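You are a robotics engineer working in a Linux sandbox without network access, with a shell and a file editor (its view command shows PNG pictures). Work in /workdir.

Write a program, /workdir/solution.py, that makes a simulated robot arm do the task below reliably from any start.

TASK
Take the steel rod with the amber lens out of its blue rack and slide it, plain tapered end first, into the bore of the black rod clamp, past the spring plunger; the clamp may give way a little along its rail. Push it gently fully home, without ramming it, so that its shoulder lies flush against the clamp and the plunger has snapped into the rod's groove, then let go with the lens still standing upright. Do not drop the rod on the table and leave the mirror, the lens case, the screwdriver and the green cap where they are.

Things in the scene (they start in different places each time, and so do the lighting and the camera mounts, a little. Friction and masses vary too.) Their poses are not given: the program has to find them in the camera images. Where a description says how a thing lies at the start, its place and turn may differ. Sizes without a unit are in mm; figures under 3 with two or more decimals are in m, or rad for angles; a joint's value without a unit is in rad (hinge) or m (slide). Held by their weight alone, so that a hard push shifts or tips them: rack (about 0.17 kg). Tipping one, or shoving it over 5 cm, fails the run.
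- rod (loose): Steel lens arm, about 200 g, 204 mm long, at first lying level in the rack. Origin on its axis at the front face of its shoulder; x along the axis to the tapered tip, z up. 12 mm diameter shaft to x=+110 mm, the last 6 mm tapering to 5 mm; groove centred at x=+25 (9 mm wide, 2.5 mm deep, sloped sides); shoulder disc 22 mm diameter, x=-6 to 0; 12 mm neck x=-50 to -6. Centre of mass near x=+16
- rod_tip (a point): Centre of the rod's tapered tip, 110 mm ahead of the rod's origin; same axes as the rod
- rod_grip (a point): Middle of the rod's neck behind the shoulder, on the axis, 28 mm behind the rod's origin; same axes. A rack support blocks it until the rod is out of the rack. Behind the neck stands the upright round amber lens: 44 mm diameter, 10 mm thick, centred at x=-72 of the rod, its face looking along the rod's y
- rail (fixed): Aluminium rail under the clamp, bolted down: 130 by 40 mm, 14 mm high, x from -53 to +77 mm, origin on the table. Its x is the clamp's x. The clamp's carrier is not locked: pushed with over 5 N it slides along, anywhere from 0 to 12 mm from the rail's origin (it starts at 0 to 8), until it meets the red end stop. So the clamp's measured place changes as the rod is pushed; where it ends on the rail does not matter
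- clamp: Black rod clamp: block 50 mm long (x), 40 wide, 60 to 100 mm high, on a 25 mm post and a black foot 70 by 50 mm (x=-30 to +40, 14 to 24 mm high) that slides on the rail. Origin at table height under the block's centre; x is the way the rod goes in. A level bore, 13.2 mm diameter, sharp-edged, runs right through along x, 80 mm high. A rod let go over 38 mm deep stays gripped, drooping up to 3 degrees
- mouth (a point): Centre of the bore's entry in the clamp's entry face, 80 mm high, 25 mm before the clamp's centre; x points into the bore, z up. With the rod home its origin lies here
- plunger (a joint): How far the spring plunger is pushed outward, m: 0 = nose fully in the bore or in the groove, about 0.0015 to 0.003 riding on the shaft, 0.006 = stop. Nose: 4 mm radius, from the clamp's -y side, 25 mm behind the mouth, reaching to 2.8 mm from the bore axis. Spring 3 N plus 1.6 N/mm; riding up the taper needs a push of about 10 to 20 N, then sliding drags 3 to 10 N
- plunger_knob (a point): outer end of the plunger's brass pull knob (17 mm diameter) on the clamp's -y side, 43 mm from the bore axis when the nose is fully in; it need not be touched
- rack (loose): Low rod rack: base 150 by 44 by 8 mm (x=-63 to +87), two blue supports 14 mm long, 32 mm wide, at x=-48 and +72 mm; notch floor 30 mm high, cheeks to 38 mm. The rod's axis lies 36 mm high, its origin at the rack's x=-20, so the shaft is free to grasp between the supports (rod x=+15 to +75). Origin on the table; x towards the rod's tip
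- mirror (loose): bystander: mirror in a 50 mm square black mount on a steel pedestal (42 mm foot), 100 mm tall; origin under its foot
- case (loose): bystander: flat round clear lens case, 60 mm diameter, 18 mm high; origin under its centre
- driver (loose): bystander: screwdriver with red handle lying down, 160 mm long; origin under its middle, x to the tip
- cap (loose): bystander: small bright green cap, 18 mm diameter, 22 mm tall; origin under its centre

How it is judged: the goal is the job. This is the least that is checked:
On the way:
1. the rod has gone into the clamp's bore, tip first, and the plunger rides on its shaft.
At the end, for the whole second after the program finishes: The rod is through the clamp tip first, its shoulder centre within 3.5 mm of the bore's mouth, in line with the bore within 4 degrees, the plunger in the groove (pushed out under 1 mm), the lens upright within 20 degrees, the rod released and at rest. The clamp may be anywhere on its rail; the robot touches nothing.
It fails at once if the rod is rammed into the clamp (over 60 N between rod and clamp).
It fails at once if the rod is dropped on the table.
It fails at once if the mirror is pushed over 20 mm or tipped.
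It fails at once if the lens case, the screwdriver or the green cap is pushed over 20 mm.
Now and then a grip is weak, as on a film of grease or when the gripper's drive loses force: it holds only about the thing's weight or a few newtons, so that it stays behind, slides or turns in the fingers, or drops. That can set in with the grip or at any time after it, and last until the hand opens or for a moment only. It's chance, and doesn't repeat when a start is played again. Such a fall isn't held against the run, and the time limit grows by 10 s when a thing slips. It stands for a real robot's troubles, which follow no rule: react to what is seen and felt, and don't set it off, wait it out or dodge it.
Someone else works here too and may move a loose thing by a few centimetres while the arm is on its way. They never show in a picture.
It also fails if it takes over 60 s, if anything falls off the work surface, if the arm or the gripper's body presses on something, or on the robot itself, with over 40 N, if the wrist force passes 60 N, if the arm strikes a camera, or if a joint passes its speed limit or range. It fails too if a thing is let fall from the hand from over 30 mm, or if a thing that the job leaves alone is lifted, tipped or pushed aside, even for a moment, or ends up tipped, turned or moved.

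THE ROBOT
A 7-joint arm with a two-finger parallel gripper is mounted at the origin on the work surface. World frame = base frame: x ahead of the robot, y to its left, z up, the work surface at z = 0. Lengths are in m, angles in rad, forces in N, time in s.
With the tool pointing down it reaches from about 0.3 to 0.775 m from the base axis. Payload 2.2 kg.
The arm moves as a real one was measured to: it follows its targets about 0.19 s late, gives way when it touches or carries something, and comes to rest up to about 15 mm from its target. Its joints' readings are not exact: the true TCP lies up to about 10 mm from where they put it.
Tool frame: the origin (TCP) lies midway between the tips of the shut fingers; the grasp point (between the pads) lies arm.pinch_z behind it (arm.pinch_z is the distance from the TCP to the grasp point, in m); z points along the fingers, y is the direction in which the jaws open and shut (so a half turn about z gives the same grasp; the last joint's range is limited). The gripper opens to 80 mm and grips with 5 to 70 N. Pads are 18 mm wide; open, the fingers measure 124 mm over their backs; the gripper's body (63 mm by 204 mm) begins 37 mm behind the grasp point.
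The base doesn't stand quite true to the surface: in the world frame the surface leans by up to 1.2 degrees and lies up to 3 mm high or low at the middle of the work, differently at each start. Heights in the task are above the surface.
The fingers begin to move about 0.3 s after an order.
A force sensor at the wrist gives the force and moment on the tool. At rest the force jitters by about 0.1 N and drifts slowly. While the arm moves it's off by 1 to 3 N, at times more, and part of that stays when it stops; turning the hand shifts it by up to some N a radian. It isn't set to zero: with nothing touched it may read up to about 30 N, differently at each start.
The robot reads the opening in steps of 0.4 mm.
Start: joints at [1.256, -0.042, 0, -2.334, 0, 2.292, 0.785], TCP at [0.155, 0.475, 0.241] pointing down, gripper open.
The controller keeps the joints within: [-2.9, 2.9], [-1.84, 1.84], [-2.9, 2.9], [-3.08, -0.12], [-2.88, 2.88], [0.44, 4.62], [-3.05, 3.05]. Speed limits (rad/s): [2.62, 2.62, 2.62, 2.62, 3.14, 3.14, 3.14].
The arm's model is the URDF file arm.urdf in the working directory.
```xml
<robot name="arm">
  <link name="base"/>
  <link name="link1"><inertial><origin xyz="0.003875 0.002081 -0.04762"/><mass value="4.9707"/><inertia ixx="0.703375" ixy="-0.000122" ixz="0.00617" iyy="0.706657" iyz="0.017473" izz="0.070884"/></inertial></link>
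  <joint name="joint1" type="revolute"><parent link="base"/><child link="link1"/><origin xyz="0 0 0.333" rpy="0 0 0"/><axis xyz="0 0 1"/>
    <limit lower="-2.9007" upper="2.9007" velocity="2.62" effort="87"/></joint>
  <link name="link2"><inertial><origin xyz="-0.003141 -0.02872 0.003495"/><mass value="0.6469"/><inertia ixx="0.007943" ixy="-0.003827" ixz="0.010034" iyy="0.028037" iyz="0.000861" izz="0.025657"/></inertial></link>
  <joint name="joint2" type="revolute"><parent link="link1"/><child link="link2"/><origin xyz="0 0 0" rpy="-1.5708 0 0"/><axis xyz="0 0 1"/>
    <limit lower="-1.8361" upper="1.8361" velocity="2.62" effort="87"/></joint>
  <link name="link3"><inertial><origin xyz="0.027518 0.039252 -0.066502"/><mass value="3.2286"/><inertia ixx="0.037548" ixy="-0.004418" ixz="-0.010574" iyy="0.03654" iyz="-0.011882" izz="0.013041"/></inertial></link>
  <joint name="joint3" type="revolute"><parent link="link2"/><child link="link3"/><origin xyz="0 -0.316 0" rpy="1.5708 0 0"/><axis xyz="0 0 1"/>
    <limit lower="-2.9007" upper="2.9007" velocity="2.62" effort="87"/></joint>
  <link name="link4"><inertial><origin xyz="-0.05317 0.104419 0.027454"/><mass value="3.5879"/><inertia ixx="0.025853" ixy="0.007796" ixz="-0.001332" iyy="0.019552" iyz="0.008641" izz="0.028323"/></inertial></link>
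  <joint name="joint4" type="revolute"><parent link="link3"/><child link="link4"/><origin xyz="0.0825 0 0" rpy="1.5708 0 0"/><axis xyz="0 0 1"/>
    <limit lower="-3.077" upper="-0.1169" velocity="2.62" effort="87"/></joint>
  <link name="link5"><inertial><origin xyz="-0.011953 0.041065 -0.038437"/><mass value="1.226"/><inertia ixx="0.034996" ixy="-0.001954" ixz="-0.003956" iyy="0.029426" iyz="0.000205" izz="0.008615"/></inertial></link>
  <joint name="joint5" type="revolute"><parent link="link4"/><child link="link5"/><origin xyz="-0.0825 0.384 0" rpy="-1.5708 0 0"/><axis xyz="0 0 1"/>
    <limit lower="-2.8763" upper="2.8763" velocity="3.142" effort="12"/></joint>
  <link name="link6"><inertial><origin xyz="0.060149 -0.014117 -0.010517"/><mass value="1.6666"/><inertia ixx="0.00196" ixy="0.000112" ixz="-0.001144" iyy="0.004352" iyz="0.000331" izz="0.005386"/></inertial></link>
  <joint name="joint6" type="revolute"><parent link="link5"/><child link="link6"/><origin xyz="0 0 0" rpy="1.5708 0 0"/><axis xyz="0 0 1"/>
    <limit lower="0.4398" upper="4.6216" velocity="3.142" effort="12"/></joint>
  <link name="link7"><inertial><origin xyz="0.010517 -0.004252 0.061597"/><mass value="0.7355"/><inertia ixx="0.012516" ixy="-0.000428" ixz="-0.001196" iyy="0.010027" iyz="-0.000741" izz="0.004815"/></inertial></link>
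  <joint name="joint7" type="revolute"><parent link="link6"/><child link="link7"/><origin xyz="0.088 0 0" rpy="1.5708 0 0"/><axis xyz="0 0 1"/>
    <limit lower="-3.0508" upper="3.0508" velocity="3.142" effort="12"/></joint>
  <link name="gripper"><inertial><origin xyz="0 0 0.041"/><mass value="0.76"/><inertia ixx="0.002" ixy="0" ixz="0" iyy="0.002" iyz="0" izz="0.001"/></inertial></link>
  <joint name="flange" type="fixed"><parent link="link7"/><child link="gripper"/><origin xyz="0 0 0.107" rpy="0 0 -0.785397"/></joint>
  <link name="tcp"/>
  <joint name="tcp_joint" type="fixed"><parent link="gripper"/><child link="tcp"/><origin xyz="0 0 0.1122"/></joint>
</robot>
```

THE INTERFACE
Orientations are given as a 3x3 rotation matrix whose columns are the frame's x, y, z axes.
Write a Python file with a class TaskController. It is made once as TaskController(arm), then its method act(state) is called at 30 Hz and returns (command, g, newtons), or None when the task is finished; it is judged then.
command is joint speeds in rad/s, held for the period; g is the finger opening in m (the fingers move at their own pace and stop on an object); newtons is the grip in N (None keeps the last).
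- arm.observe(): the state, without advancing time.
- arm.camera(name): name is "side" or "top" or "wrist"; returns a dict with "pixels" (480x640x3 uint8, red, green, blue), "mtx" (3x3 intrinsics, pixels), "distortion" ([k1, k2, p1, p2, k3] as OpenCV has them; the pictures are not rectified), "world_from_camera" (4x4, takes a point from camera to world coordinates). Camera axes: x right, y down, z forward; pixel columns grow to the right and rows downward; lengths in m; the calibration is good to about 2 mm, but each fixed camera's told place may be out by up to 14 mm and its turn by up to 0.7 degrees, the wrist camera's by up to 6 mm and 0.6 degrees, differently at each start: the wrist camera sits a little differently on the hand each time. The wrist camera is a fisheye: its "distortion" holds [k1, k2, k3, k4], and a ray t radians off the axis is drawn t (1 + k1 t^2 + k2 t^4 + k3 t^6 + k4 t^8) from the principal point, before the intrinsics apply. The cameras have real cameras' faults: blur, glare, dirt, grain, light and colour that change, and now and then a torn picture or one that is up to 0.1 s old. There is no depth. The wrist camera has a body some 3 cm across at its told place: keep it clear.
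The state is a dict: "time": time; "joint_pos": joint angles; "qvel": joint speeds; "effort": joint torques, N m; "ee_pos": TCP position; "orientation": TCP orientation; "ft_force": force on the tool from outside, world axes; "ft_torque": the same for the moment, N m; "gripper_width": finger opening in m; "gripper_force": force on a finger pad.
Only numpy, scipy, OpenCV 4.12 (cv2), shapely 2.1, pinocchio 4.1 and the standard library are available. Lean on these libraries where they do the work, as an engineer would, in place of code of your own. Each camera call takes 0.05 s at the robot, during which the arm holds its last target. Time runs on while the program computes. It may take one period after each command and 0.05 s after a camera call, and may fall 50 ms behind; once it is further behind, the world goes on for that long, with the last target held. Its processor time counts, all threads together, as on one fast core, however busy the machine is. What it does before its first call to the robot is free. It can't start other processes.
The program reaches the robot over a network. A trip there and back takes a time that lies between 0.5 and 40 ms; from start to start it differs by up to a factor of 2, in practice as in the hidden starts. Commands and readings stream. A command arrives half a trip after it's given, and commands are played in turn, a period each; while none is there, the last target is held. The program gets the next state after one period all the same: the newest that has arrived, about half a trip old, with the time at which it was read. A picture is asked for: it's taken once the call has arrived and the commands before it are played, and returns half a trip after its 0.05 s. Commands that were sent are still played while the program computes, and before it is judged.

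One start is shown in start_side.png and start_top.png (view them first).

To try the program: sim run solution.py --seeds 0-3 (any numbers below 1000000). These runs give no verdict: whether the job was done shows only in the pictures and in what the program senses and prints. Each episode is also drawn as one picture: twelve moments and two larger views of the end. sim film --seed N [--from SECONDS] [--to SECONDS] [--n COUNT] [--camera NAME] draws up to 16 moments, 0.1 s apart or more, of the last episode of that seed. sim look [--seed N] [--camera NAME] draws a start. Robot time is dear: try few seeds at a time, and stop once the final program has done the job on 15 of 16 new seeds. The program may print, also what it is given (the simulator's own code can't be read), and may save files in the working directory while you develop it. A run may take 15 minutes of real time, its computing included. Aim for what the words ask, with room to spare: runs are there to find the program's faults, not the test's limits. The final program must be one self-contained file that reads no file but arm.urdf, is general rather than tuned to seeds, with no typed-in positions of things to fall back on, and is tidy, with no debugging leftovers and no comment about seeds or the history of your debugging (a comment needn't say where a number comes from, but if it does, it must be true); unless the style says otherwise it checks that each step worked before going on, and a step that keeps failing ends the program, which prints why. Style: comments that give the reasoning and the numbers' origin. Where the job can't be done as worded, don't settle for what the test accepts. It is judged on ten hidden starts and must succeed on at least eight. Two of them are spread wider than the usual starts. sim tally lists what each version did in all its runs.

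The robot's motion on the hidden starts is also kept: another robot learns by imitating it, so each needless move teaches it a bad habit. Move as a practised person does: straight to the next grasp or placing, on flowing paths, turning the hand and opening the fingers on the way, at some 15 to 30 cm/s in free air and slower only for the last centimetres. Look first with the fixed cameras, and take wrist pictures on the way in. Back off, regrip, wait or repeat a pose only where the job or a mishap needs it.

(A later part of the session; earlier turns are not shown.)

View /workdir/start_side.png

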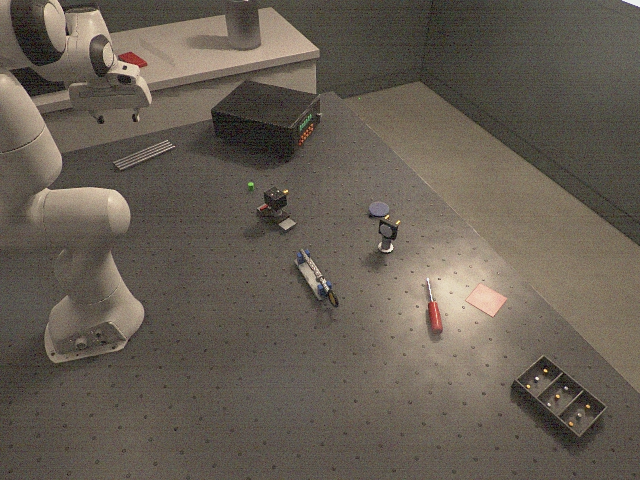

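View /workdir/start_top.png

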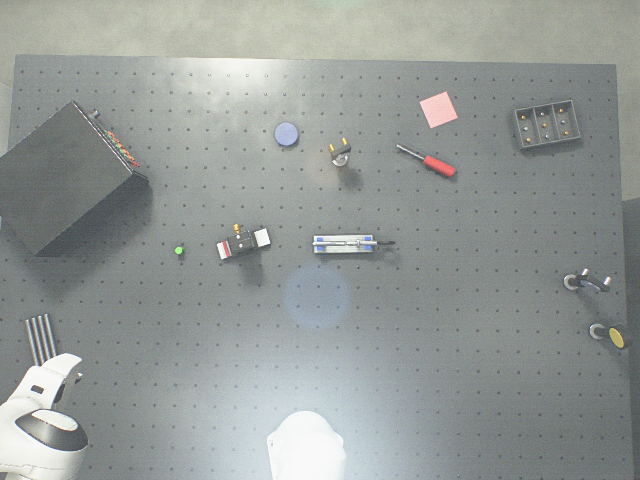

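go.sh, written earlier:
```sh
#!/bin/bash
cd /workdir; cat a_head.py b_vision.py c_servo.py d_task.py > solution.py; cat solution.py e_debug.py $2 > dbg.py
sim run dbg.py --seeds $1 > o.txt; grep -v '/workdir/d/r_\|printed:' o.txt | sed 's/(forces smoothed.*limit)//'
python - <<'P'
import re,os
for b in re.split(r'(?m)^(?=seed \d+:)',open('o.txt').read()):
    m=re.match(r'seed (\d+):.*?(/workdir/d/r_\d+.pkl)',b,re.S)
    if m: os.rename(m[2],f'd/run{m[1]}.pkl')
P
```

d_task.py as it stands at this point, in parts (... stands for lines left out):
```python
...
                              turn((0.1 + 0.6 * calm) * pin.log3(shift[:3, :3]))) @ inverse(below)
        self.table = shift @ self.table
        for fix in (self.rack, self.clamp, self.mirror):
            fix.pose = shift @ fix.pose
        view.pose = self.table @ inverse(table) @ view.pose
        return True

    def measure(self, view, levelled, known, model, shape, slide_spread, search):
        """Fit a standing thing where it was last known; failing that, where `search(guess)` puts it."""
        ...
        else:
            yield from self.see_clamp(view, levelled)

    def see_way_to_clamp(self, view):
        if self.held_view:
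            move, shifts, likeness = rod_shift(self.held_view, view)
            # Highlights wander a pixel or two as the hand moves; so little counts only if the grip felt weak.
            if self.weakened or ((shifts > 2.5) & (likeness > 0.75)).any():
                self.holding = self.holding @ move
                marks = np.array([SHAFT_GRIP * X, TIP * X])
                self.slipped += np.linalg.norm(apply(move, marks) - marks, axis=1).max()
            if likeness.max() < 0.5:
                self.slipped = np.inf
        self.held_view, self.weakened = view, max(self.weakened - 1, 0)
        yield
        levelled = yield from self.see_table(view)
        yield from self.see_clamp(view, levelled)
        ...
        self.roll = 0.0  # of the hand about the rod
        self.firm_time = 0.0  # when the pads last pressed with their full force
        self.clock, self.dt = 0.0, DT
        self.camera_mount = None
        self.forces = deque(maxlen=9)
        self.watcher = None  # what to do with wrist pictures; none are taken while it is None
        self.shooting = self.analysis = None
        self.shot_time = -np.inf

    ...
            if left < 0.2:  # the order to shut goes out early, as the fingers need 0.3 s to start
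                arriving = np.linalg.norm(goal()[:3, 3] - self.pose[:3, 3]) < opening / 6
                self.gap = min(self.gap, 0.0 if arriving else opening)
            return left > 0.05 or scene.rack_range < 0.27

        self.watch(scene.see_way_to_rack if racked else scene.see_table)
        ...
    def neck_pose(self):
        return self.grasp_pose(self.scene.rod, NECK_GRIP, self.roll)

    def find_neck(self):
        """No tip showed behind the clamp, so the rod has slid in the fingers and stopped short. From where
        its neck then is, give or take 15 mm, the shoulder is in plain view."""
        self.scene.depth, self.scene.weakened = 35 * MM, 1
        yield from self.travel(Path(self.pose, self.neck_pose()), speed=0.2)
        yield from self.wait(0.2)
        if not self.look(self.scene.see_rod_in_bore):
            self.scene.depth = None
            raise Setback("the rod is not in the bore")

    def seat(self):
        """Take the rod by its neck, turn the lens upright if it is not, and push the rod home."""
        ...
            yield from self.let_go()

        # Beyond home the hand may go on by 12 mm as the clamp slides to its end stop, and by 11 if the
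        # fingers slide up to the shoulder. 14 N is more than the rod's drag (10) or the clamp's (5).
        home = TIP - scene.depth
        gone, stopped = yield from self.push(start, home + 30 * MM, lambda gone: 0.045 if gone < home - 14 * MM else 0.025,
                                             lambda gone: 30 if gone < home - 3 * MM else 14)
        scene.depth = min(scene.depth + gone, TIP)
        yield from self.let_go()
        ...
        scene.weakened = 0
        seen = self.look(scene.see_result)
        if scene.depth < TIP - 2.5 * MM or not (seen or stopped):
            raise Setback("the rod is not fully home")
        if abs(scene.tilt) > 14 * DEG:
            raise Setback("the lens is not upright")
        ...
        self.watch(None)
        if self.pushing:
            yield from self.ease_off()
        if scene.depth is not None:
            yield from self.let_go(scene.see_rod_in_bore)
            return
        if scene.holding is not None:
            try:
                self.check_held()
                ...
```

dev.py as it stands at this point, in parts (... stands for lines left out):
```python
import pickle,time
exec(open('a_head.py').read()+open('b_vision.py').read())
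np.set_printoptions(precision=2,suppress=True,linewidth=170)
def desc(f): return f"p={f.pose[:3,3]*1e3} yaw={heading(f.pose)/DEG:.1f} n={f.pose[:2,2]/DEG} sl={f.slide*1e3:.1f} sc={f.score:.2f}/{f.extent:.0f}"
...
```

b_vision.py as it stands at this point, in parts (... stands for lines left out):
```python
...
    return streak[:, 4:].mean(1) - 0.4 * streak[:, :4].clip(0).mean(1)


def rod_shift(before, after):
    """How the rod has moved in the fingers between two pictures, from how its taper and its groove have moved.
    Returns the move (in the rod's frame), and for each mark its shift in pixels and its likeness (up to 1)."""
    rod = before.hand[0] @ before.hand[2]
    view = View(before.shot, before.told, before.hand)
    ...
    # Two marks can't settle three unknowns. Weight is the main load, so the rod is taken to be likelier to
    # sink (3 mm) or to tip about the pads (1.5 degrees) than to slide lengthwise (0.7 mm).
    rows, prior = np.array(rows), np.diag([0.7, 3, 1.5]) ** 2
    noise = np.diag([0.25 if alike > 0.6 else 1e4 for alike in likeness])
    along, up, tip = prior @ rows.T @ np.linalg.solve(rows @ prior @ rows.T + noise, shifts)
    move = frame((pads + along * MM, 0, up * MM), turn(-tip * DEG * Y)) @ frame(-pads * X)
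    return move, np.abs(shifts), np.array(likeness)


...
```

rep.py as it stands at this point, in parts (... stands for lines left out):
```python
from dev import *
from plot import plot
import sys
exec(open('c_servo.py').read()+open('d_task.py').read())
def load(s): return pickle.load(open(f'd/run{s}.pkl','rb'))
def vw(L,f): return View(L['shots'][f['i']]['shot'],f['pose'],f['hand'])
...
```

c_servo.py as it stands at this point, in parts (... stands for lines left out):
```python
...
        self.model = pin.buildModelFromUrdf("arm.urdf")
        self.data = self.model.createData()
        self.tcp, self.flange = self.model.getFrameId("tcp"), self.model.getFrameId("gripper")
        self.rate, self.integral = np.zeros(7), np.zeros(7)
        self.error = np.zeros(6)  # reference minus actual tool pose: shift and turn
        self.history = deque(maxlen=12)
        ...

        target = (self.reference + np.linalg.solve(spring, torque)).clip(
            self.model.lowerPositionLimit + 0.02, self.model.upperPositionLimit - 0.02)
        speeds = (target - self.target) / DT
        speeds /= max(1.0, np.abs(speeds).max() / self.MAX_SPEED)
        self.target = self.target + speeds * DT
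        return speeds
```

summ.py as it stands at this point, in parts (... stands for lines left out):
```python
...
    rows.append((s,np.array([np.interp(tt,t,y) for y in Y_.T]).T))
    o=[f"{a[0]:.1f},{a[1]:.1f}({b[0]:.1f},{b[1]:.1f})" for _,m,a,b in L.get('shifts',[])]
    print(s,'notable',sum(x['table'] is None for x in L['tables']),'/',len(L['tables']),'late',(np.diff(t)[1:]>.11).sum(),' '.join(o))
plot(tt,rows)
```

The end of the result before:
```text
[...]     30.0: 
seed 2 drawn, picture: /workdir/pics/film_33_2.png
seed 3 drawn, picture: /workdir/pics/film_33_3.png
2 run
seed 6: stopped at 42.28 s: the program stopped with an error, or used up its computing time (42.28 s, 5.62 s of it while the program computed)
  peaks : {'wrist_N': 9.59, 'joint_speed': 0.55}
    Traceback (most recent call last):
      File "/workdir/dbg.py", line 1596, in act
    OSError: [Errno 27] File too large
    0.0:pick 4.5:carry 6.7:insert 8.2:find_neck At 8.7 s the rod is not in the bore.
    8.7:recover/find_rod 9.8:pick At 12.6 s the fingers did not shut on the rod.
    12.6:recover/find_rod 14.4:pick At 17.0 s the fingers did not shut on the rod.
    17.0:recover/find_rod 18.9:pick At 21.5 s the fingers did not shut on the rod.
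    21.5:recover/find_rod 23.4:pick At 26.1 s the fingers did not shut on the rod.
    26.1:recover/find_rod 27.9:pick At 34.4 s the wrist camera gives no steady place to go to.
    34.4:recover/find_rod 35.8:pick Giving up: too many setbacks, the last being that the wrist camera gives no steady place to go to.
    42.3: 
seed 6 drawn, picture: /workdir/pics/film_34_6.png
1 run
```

```bash
cd /workdir; python summ.py 30 2 3;  python rep.py 2 6.9 9.5 | cut -c1-130; python - <<'E'
from rep import *
L=load(2);A=[x for x in L['shots'] if 7<x['t']<8.5 or 15<x['t']<16.5 or x['t']>22];L=load(3);A+=[x for x in L['shots'] if 13.2<x['t']<14 or 7<x['t']<8.3 or x['t']>22]
print([round(x['t'],1) for x in A]);sheet([cv2.resize(x['shot']['pixels'][...,::-1],(480,360)) for x in A],4)
print([(round(t,1),a,b) for t,m,a,b in L['shifts'] if 11<t<14])
E
```

View /workdir/m.png

View /workdir/pics/film_34_6.png

```text
2 notable 0 / 64 late 2 0.3,0.1(1.0,1.0) 0.1,0.0(1.0,1.0) 27.4,26.7(0.5,0.4) 0.3,0.0(1.0,1.0) 0.1,0.1(1.0,1.0) 0.2,0.0(0.8,1.0) 0.3,0.0(0.7,1.0) 0.1,0.0(0.8,1.0) 0.7,0.0(0.8,1.0) 0.0,0.0(1.0,1.0)
3 notable 0 / 58 late 3 0.5,0.0(1.0,0.9) 0.3,0.1(1.0,1.0) 30.0,5.0(0.4,0.1) 22.4,9.3(0.2,0.4) 0.1,0.1(1.0,1.0) 0.0,0.1(0.9,0.9) 0.2,0.0(0.9,1.0) 0.0,0.1(0.9,1.0) 0.1,0.0(1.0,1.0) 0.2,0.0(1.0,1.0) 0.4,0.0(0.7,1.0) 2.8,0.0(0.7,1.0) 7.7,0.0(0.8,1.0) 0.7,0.0(0.9,1.0) 13.2,0.1(0.4,0.9) 0.2,0.0(0.9,0.9) 0.2,0.0(0.9,1.0) 0.4,0.0(0.7,1.0) 0.1,0.0(0.8,1.0) 0.1,0.0(0.9,1.0) 0.2,0.0(0.9,1.0) 1.2,0.1(0.8,1.0)
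#22 t=7.41 v=0.003 z=0.170 table [(array([1.19, 0.76, 0.27]), array([-1.24, -0.53]))]
     rack p=[ 589.55 -164.98   40.88] yaw=94.3 n=[-1.21 -0.47] sl=0.3 sc=0.46/128 @7.41
     rack p=[ 589.51 -165.03   40.87] yaw=94.2 n=[-1.21 -0.45] sl=0.3 sc=0.46/128 @7.41
#23 t=8.33 v=0.001 z=0.232 table [(array([ 0.78, -0.3 ,  0.15]), array([-1.24, -0.49]))]
     rack p=[ 589.87 -165.35   40.98] yaw=94.1 n=[-1.22 -0.49] sl=-0.5 sc=0.54/185 @8.33
#24 t=8.33 v=0.001 z=0.232 table [(array([ 0.12, -0.05,  0.05]), array([-1.24, -0.5 ]))]
     lens p=[ 482.12 -106.09   17.86] yaw=74.4 n=[-21.38   9.99] sl=0.0 sc=0.13/44 @8.33
     lens p=[ 482.54 -106.66   18.52] yaw=74.4 n=[8.18 2.3 ] sl=0.0 sc=0.13/43 @8.33
     lens p=[ 483.87 -107.41   17.23] yaw=74.4 n=[-31.83  11.87] sl=0.0 sc=0.10/48 @8.33
     lens p=[ 485.81 -102.19   17.09] yaw=74.4 n=[24.3  -2.82] sl=0.0 sc=0.15/49 @8.33
     lens p=[ 483.62 -105.8    14.57] yaw=74.4 n=[-43.1   13.56] sl=0.0 sc=0.15/51 @8.33
     lens p=[ 485.84 -103.77   16.32] yaw=74.4 n=[38.43 -8.06] sl=0.0 sc=0.26/51 @8.33
     lens p=[ 482.61 -106.3    13.94] yaw=74.4 n=[-49.41  14.67] sl=0.0 sc=0.18/54 @8.33
     lens p=[ 484.99 -106.76   14.48] yaw=74.4 n=[ 46.74 -11.7 ] sl=0.0 sc=0.35/52 @8.33
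     lens p=[ 482.63 -107.56   13.98] yaw=74.4 n=[-54.51  15.47] sl=0.0 sc=0.22/55 @8.33
     lens p=[ 484.54 -107.52   13.78] yaw=74.4 n=[ 49.84 -13.03] sl=0.0 sc=0.46/54 @8.33
     lens p=[ 483.23 -107.54   13.94] yaw=74.4 n=[ 54.42 -14.84] sl=0.0 sc=0.38/55 @8.33
     lens p=[ 484.07 -108.06   13.44] yaw=74.4 n=[ 51.8  -13.83] sl=0.0 sc=0.45/55 @8.33
#25 t=9.43 v=0.001 z=0.232 table [(array([ 0.01, -0.01, -0.  ]), array([-1.24, -0.5 ]))]
[7.4, 8.3, 8.3, 15.3, 16.4, 16.4, 23.2, 30.5, 7.4, 13.3, 13.6, 13.9, 23.0, 30.0]
[(11.7, array([0.09, 0.09]), array([0.97, 0.96], dtype=float32)), (11.9, array([0.05, 0.09]), array([0.94, 0.92], dtype=float32)), (12.2, array([0.22, 0.03]), array([0.94, 0.99], dtype=float32)), (12.5, array([0.04, 0.07]), array([0.95, 0.99], dtype=float32)), (12.8, array([0.06, 0.02]), array([0.96, 1.  ], dtype=float32)), (13.1, array([0.17, 0.03]), array([0.96, 0.99], dtype=float32)), (13.3, array([0.45, 0.  ]), array([0.71, 1.  ], dtype=float32)), (13.6, array([2.81, 0.03]), array([0.7, 1. ], dtype=float32)), (13.9, array([7.74, 0.04]), array([0.75, 1.  ], dtype=float32))]
```

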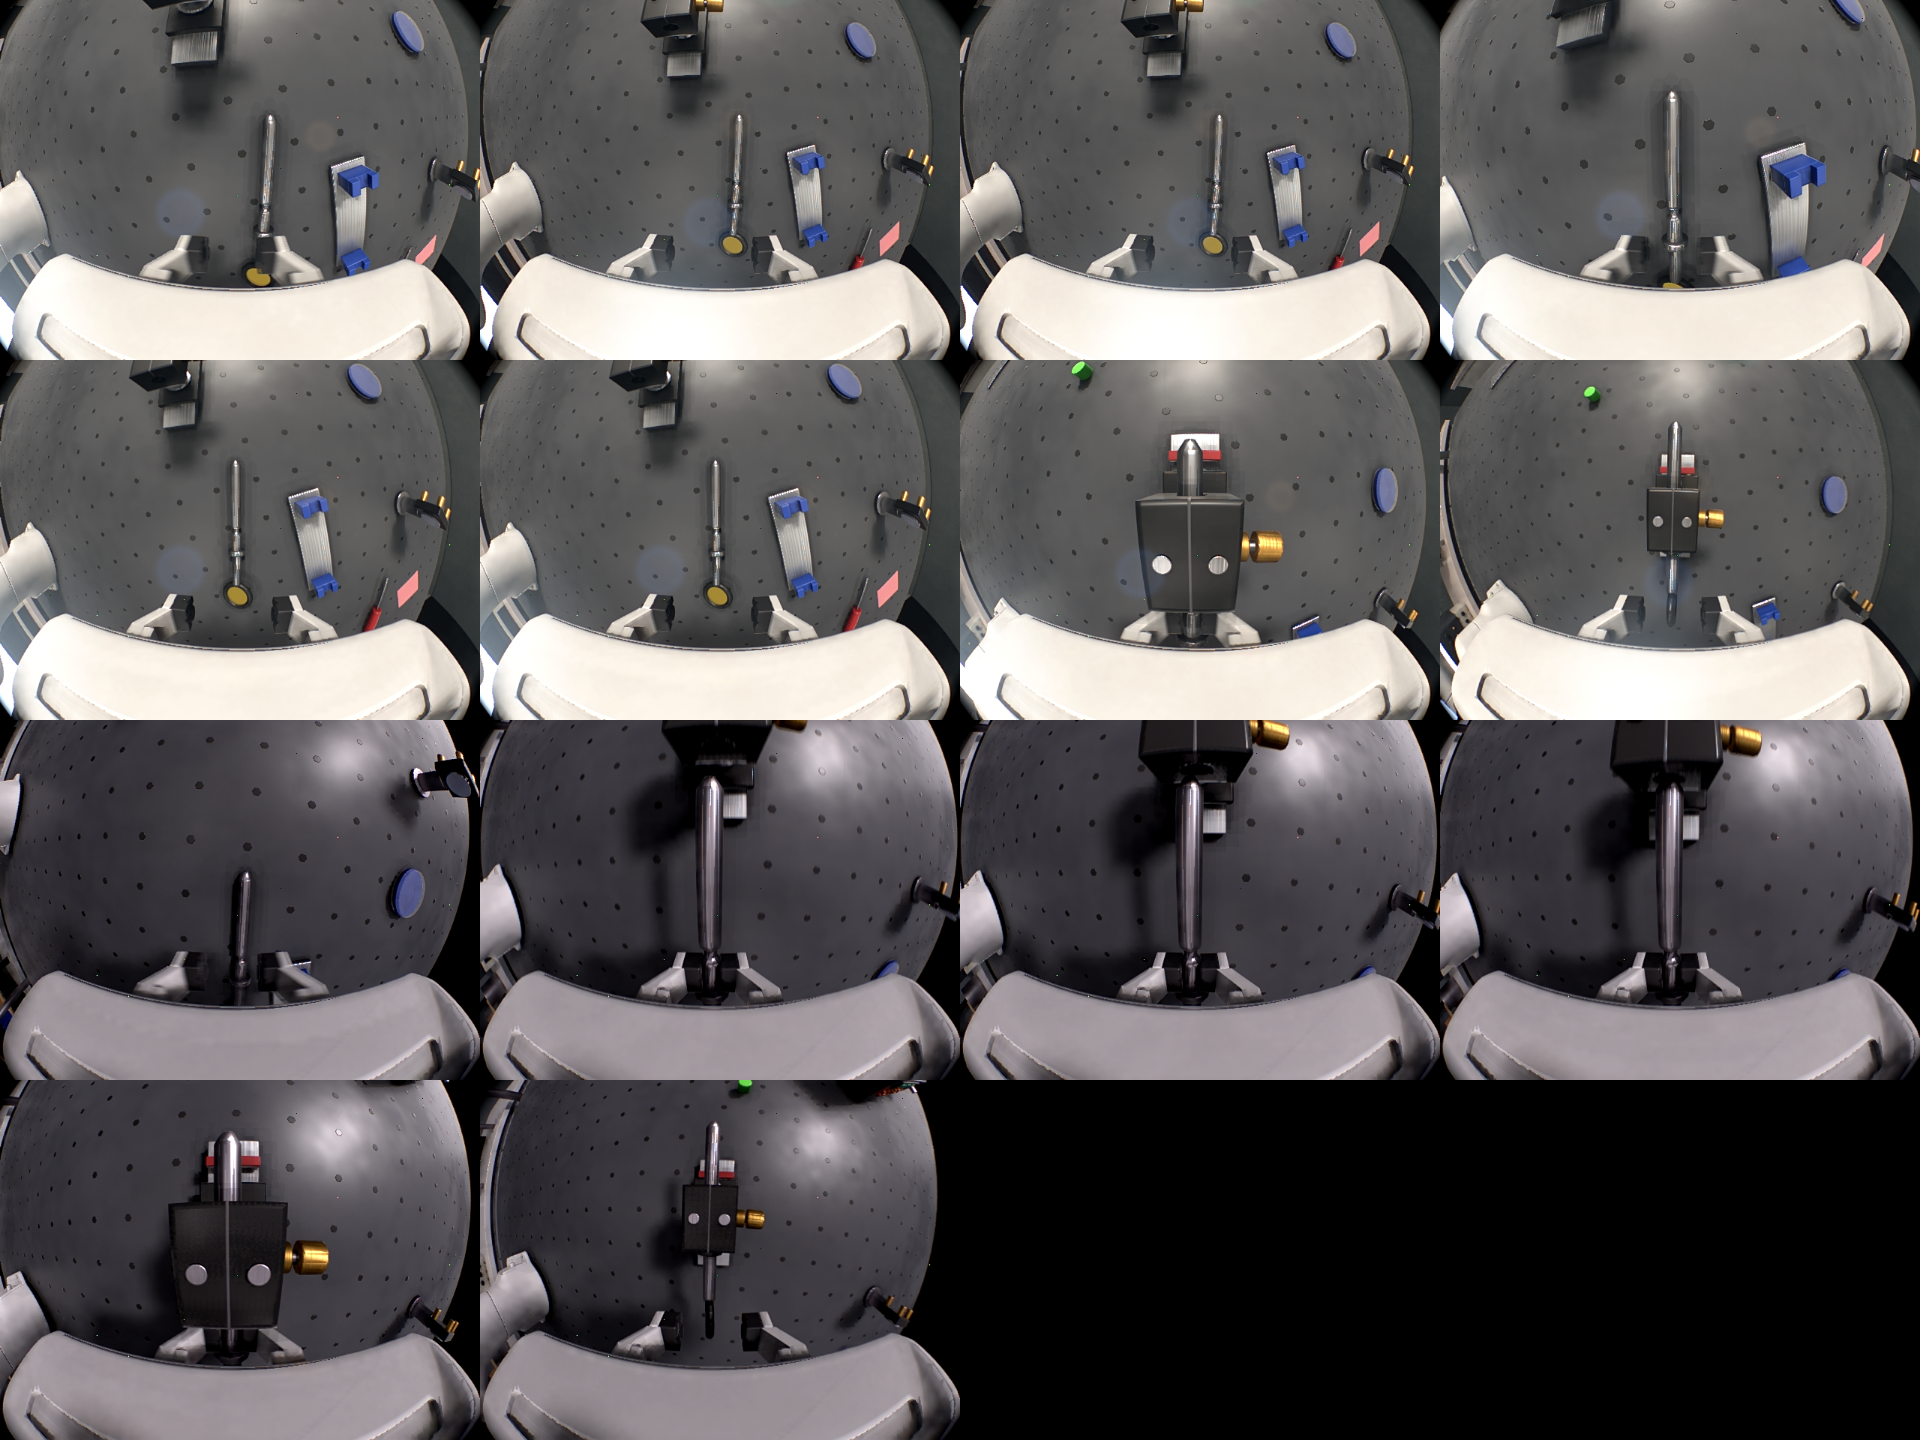

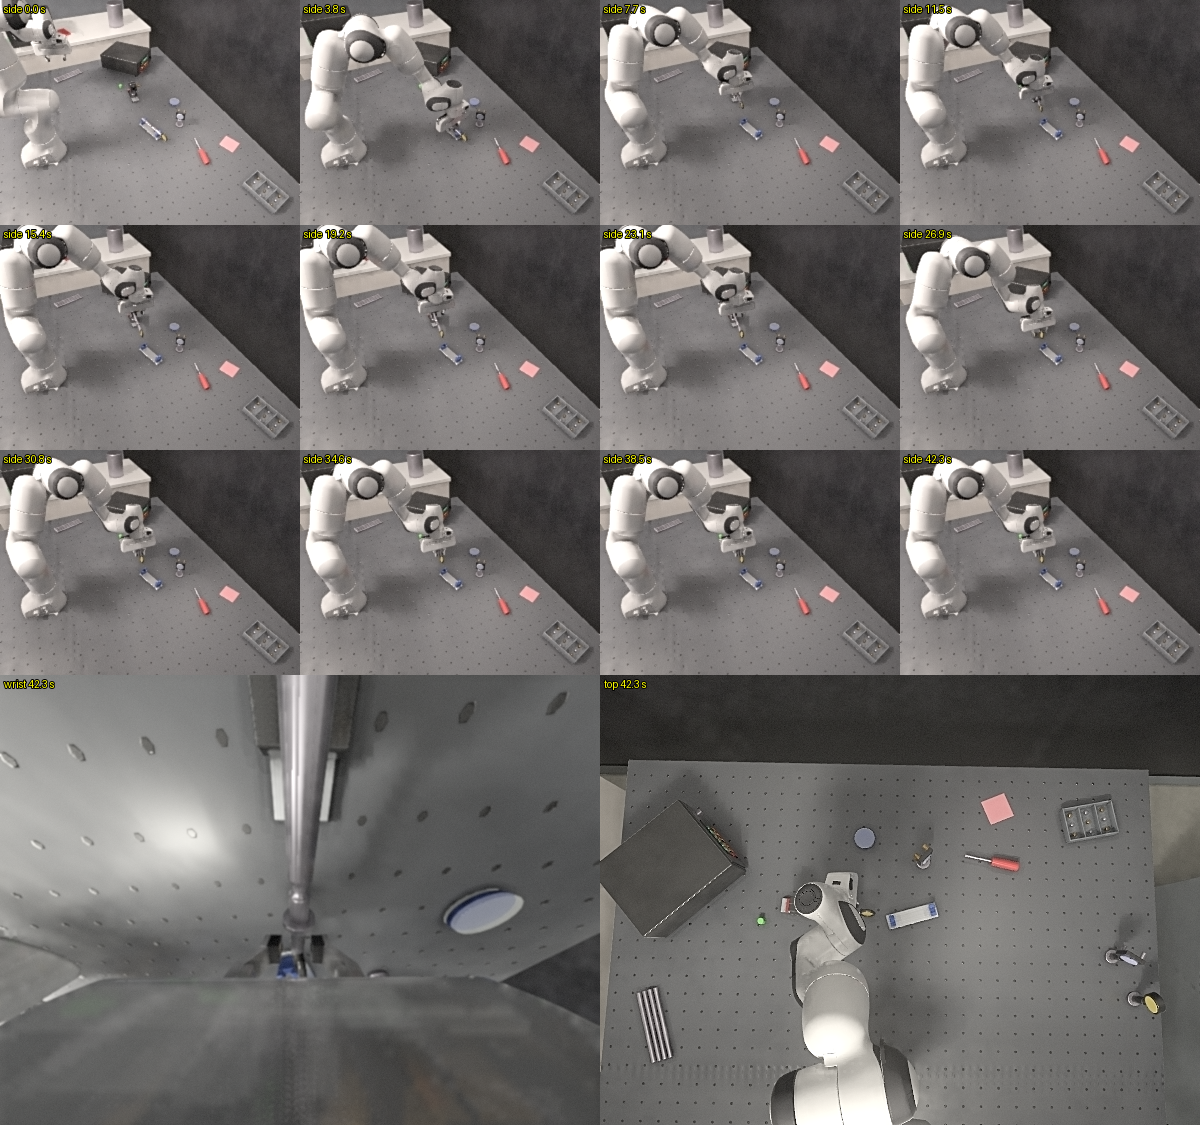

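```bash
cd /workdir; python - <<'E'
s=open('d_task.py').read()
s=s.replace("return left > 0.05 or scene.rack_range < 0.27","return left > 0.05 or not racked or scene.rack_range < 0.27")
s=s.replace('''            fix.pose = shift @ fix.pose
''','''            fix.pose = shift @ fix.pose
        if self.fallen is not None:
            self.fallen = shift @ self.fallen
''')
a=s.index("    def see_way_to_clamp");b=s.index("        self.held_view, self.weakened = view")
s=s[:a]+'''    def see_way_to_clamp(self, view):
        if self.held_view:
            # Close to the clamp the taper mirrors it and darkens, which would pass for a move.
            near = np.linalg.norm(apply(view.hand[0] @ self.holding, TIP * X) - self.clamp.pose[:3, 3]) < 0.04
            move, shift = rod_shift(self.held_view, view, use_taper=not near)
            if shift is None:  # no mark is where it was; once may be a torn picture
                self.slipped += 2 * MM
            elif self.weakened or shift > 2.5:  # highlights wander a pixel or two without any slip
                self.holding = self.holding @ move
                marks = np.array([SHAFT_GRIP * X, TIP * X])
                self.slipped += np.linalg.norm(apply(move, marks) - marks, axis=1).max()
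'''+s[b:]
a=s.index("    def find_neck");b=s.index("    def seat")
s=s[:a]+'''    def find_neck(self):
        """No tip showed behind the clamp: look for the shoulder from where the neck should be. If that doesn't
        show either, the rod has slid in the fingers and stopped 24 to 50 mm deep. Depth and droop then cancel
        in the picture, but the grip meant for 30 mm meets the neck over that whole range."""
        yield from self.travel(Path(self.pose, self.neck_pose()), speed=0.2)
        yield from self.wait(0.3)
        if not self.look(self.scene.see_rod_in_bore):
            self.scene.depth = 30 * MM

'''+s[b:]
s=s.replace('''        if scene.depth is not None:
            yield from self.let_go(scene.see_rod_in_bore)
            return
''','''        width = self.state["gripper_width"]
        if scene.depth is not None:
            seen = yield from self.let_go(scene.see_rod_in_bore)
            if not seen and 14 * MM < width < 24 * MM:  # the fingers met the shoulder
                scene.depth = max(scene.depth - 15 * MM, 18 * MM)
            if seen or width > 8 * MM or scene.depth > 38 * MM:
                return
''')
s=s.replace('''        # fingers slide up to the shoulder. 14 N is more than the rod's drag (10) or the clamp's (5).
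        home = TIP - scene.depth
''','''        # fingers slide up to the shoulder. Past the plunger 14 N will do: the rod drags 10 at most, the clamp 5.
        home = TIP - scene.depth
''').replace("lambda gone: 30 if gone < home - 3 * MM else 14)","lambda gone: 30 if gone < home - 50 * MM else self.seating_force)")
s=s.replace('''            raise Setback("the rod is not fully home")''','''            self.seating_force = 25.0
            raise Setback("the rod is not fully home")''').replace("        self.camera_mount = None\n\n    def act","        self.camera_mount = None\n        self.seating_force = 14.0  # N; the rod drags 10 at most, the clamp on its rail 5\n\n    def act").replace(" Past the plunger 14 N will do: the rod drags 10 at most, the clamp 5."," A shallow rod has the plunger still to pass.")
open('d_task.py','w').write(s)
s=open('b_vision.py').read()
s=s.replace("def rod_shift(before, after):","def rod_shift(before, after, use_taper):").replace("and for each mark its shift in pixels and its likeness (up to 1).","and the larger shift in pixels, or None if neither mark is recognised.")
s=s.replace("    noise = np.diag([0.25 if alike > 0.6 else 1e4 for alike in likeness])\n","    known = np.array([use_taper and likeness[0] > 0.75, likeness[1] > 0.55])\n    noise = np.diag(np.where(known, 0.25, 1e4))\n").replace("return move, np.abs(shifts), np.array(likeness)","return move, np.abs(shifts)[known].max() if known.any() else None")
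open('b_vision.py','w').write(s)
s=open('c_servo.py').read()
s=s.replace('''        speeds = (target - self.target) / DT
''','''        # After a fresh start, fade over from the old target.
        self.leftover = 0.7 * (self.target - target if len(self.history) == 1 else self.leftover)
        speeds = (target + self.leftover - self.target) / DT
''').replace("self.rate, self.integral = np.zeros(7), np.zeros(7)","self.rate, self.integral, self.leftover = np.zeros((3, 7))")
open('c_servo.py','w').write(s)
s=open('summ.py').read()
a=s.index("    o=[f");b=s.index("    print(s,")
s=s[:a]+'''    o=['-' if a is None else f"{a:.1f}" for _,m,a in L.get('shifts',[])]
    rows.append((s+' speed',np.interp(tt,t,np.linalg.norm(np.gradient(g('ee_pos'),t,axis=0),axis=1))))\n'''+s[b:].replace("plot(tt,rows)","plot(tt,rows,H=120)")
open('summ.py','w').write(s)
s=open('e_debug.py').read()
s=s.replace("            fn=f'","            for x in LOG['shots'][:-60]: x['shot']['pixels']=LOG['shots'][0]['shot']['pixels']\n            fn=f'")
open('e_debug.py','w').write(s)
E
grep -n seating_force d_task.py; ./go.sh 6 x_short.py; ./go.sh 9-13; python summ.py 22 6 9 10 11 12 13
```

View /workdir/p.png

```text
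689:                                             lambda gone: 30 if gone < home - 50 * MM else self.seating_force)
697:            self.seating_force = 25.0
seed 6: ran (6.12 s, 0.05 s of it while the program computed)
  peaks : {'wrist_N': 3.84, 'joint_speed': 0.37}
    0.0:pick 4.4:carry Traceback (most recent call last):
      File "/workdir/dbg.py", line 1597, in act
        try: r=super().act(st)
               ~~~~~~~~~~~^^^^
      File "/workdir/dbg.py", line 1124, in act
        return next(self.job, None)
      File "/workdir/dbg.py", line 1559, in run
        yield from self.carry()
      File "/workdir/dbg.py", line 1410, in carry
        yield from self.travel(path, goal, speed=0.22, creep=(0.022, 0.04), end_speed=0.04, may_go=may_go)
      File "/workdir/dbg.py", line 1219, in travel
        yield from self.tick()
      File "/workdir/dbg.py", line 1162, in tick
        next(self.analysis)
        ~~~~^^^^^^^^^^^^^^^
      File "/workdir/dbg.py", line 949, in see_way_to_clamp
        move, shift = rod_shift(self.held_view, view, use_taper=not near)
                      ~~~~~~~~~^^^^^^^^^^^^^^^^^^^^^^^^^^^^^^^^^^^^^^^^^^
    TypeError: rod_shift() got an unexpected keyword argument 'use_taper'
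    
    4.8: 
seed 6 drawn, picture: /workdir/pics/film_35_6.png
1 run
seed 9: ran (6.2 s, 0.07 s of it while the program computed)
  peaks : {'wrist_N': 3.1, 'joint_speed': 0.27}
    0.0:pick 4.5:carry Traceback (most recent call last):
      File "/workdir/dbg.py", line 1597, in act
        try: r=super().act(st)
               ~~~~~~~~~~~^^^^
      File "/workdir/dbg.py", line 1124, in act
        return next(self.job, None)
      File "/workdir/dbg.py", line 1559, in run
        yield from self.carry()
      File "/workdir/dbg.py", line 1410, in carry
        yield from self.travel(path, goal, speed=0.22, creep=(0.022, 0.04), end_speed=0.04, may_go=may_go)
      File "/workdir/dbg.py", line 1219, in travel
        yield from self.tick()
      File "/workdir/dbg.py", line 1162, in tick
        next(self.analysis)
        ~~~~^^^^^^^^^^^^^^^
      File "/workdir/dbg.py", line 949, in see_way_to_clamp
        move, shift = rod_shift(self.held_view, view, use_taper=not near)
                      ~~~~~~~~~^^^^^^^^^^^^^^^^^^^^^^^^^^^^^^^^^^^^^^^^^^
    TypeError: rod_shift() got an unexpected keyword argument 'use_taper'
    
    4.8: 
seed 10: ran (6.47 s)
  peaks : {'wrist_N': 3.48, 'joint_speed': 0.3}
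    0.0:pick 4.8:carry Traceback (most recent call last):
      File "/workdir/dbg.py", line 1597, in act
        try: r=super().act(st)
               ~~~~~~~~~~~^^^^
      File "/workdir/dbg.py", line 1124, in act
        return next(self.job, None)
      File "/workdir/dbg.py", line 1559, in run
        yield from self.carry()
      File "/workdir/dbg.py", line 1410, in carry
        yield from self.travel(path, goal, speed=0.22, creep=(0.022, 0.04), end_speed=0.04, may_go=may_go)
      File "/workdir/dbg.py", line 1219, in travel
        yield from self.tick()
      File "/workdir/dbg.py", line 1162, in tick
        next(self.analysis)
        ~~~~^^^^^^^^^^^^^^^
      File "/workdir/dbg.py", line 949, in see_way_to_clamp
        move, shift = rod_shift(self.held_view, view, use_taper=not near)
                      ~~~~~~~~~^^^^^^^^^^^^^^^^^^^^^^^^^^^^^^^^^^^^^^^^^^
    TypeError: rod_shift() got an unexpected keyword argument 'use_taper'
    
    5.1: 
seed 11: ran (6.86 s, 0.05 s of it while the program computed)
  peaks : {'wrist_N': 3.63, 'joint_speed': 0.39}
    0.0:pick 5.2:carry Traceback (most recent call last):
      File "/workdir/dbg.py", line 1597, in act
        try: r=super().act(st)
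               ~~~~~~~~~~~^^^^
      File "/workdir/dbg.py", line 1124, in act
        return next(self.job, None)
      File "/workdir/dbg.py", line 1559, in run
        yield from self.carry()
      File "/workdir/dbg.py", line 1410, in carry
        yield from self.travel(path, goal, speed=0.22, creep=(0.022, 0.04), end_speed=0.04, may_go=may_go)
      File "/workdir/dbg.py", line 1219, in travel
        yield from self.tick()
      File "/workdir/dbg.py", line 1162, in tick
        next(self.analysis)
        ~~~~^^^^^^^^^^^^^^^
      File "/workdir/dbg.py", line 949, in see_way_to_clamp
        move, shift = rod_shift(self.held_view, view, use_taper=not near)
                      ~~~~~~~~~^^^^^^^^^^^^^^^^^^^^^^^^^^^^^^^^^^^^^^^^^^
    TypeError: rod_shift() got an unexpected keyword argument 'use_taper'
    
    5.5: 
seed 12: ran (7.22 s, 0.62 s of it while the program computed)
  peaks : {'wrist_N': 3.7, 'joint_speed': 0.29}
    0.0:pick 5.5:carry Traceback (most recent call last):
      File "/workdir/dbg.py", line 1597, in act
        try: r=super().act(st)
               ~~~~~~~~~~~^^^^
      File "/workdir/dbg.py", line 1124, in act
        return next(self.job, None)
      File "/workdir/dbg.py", line 1559, in run
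        yield from self.carry()
      File "/workdir/dbg.py", line 1410, in carry
        yield from self.travel(path, goal, speed=0.22, creep=(0.022, 0.04), end_speed=0.04, may_go=may_go)
      File "/workdir/dbg.py", line 1219, in travel
        yield from self.tick()
      File "/workdir/dbg.py", line 1162, in tick
        next(self.analysis)
        ~~~~^^^^^^^^^^^^^^^
      File "/workdir/dbg.py", line 949, in see_way_to_clamp
        move, shift = rod_shift(self.held_view, view, use_taper=not near)
                      ~~~~~~~~~^^^^^^^^^^^^^^^^^^^^^^^^^^^^^^^^^^^^^^^^^^
    TypeError: rod_shift() got an unexpected keyword argument 'use_taper'
    
    5.9: 
seed 13: ran (6.27 s, 0.06 s of it while the program computed)
  peaks : {'wrist_N': 3.05, 'joint_speed': 0.39}
    0.0:pick 4.6:carry Traceback (most recent call last):
      File "/workdir/dbg.py", line 1597, in act
        try: r=super().act(st)
               ~~~~~~~~~~~^^^^
      File "/workdir/dbg.py", line 1124, in act
        return next(self.job, None)
      File "/workdir/dbg.py", line 1559, in run
        yield from self.carry()
      File "/workdir/dbg.py", line 1410, in carry
        yield from self.travel(path, goal, speed=0.22, creep=(0.022, 0.04), end_speed=0.04, may_go=may_go)
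      File "/workdir/dbg.py", line 1219, in travel
        yield from self.tick()
      File "/workdir/dbg.py", line 1162, in tick
        next(self.analysis)
        ~~~~^^^^^^^^^^^^^^^
      File "/workdir/dbg.py", line 949, in see_way_to_clamp
        move, shift = rod_shift(self.held_view, view, use_taper=not near)
                      ~~~~~~~~~^^^^^^^^^^^^^^^^^^^^^^^^^^^^^^^^^^^^^^^^^^
    TypeError: rod_shift() got an unexpected keyword argument 'use_taper'
    
    4.9: 
seed 9 drawn, picture: /workdir/pics/film_40_9.png
seed 10 drawn, picture: /workdir/pics/film_40_10.png
seed 11 drawn, picture: /workdir/pics/film_40_11.png
seed 12 drawn, picture: /workdir/pics/film_40_12.png
seed 13 drawn, picture: /workdir/pics/film_40_13.png
5 run
6 notable 0 / 17 late 0 
9 notable 0 / 18 late 0 
10 notable 0 / 19 late 0 
11 notable 0 / 20 late 0 
12 notable 0 / 19 late 0 
13 notable 0 / 18 late 0
```

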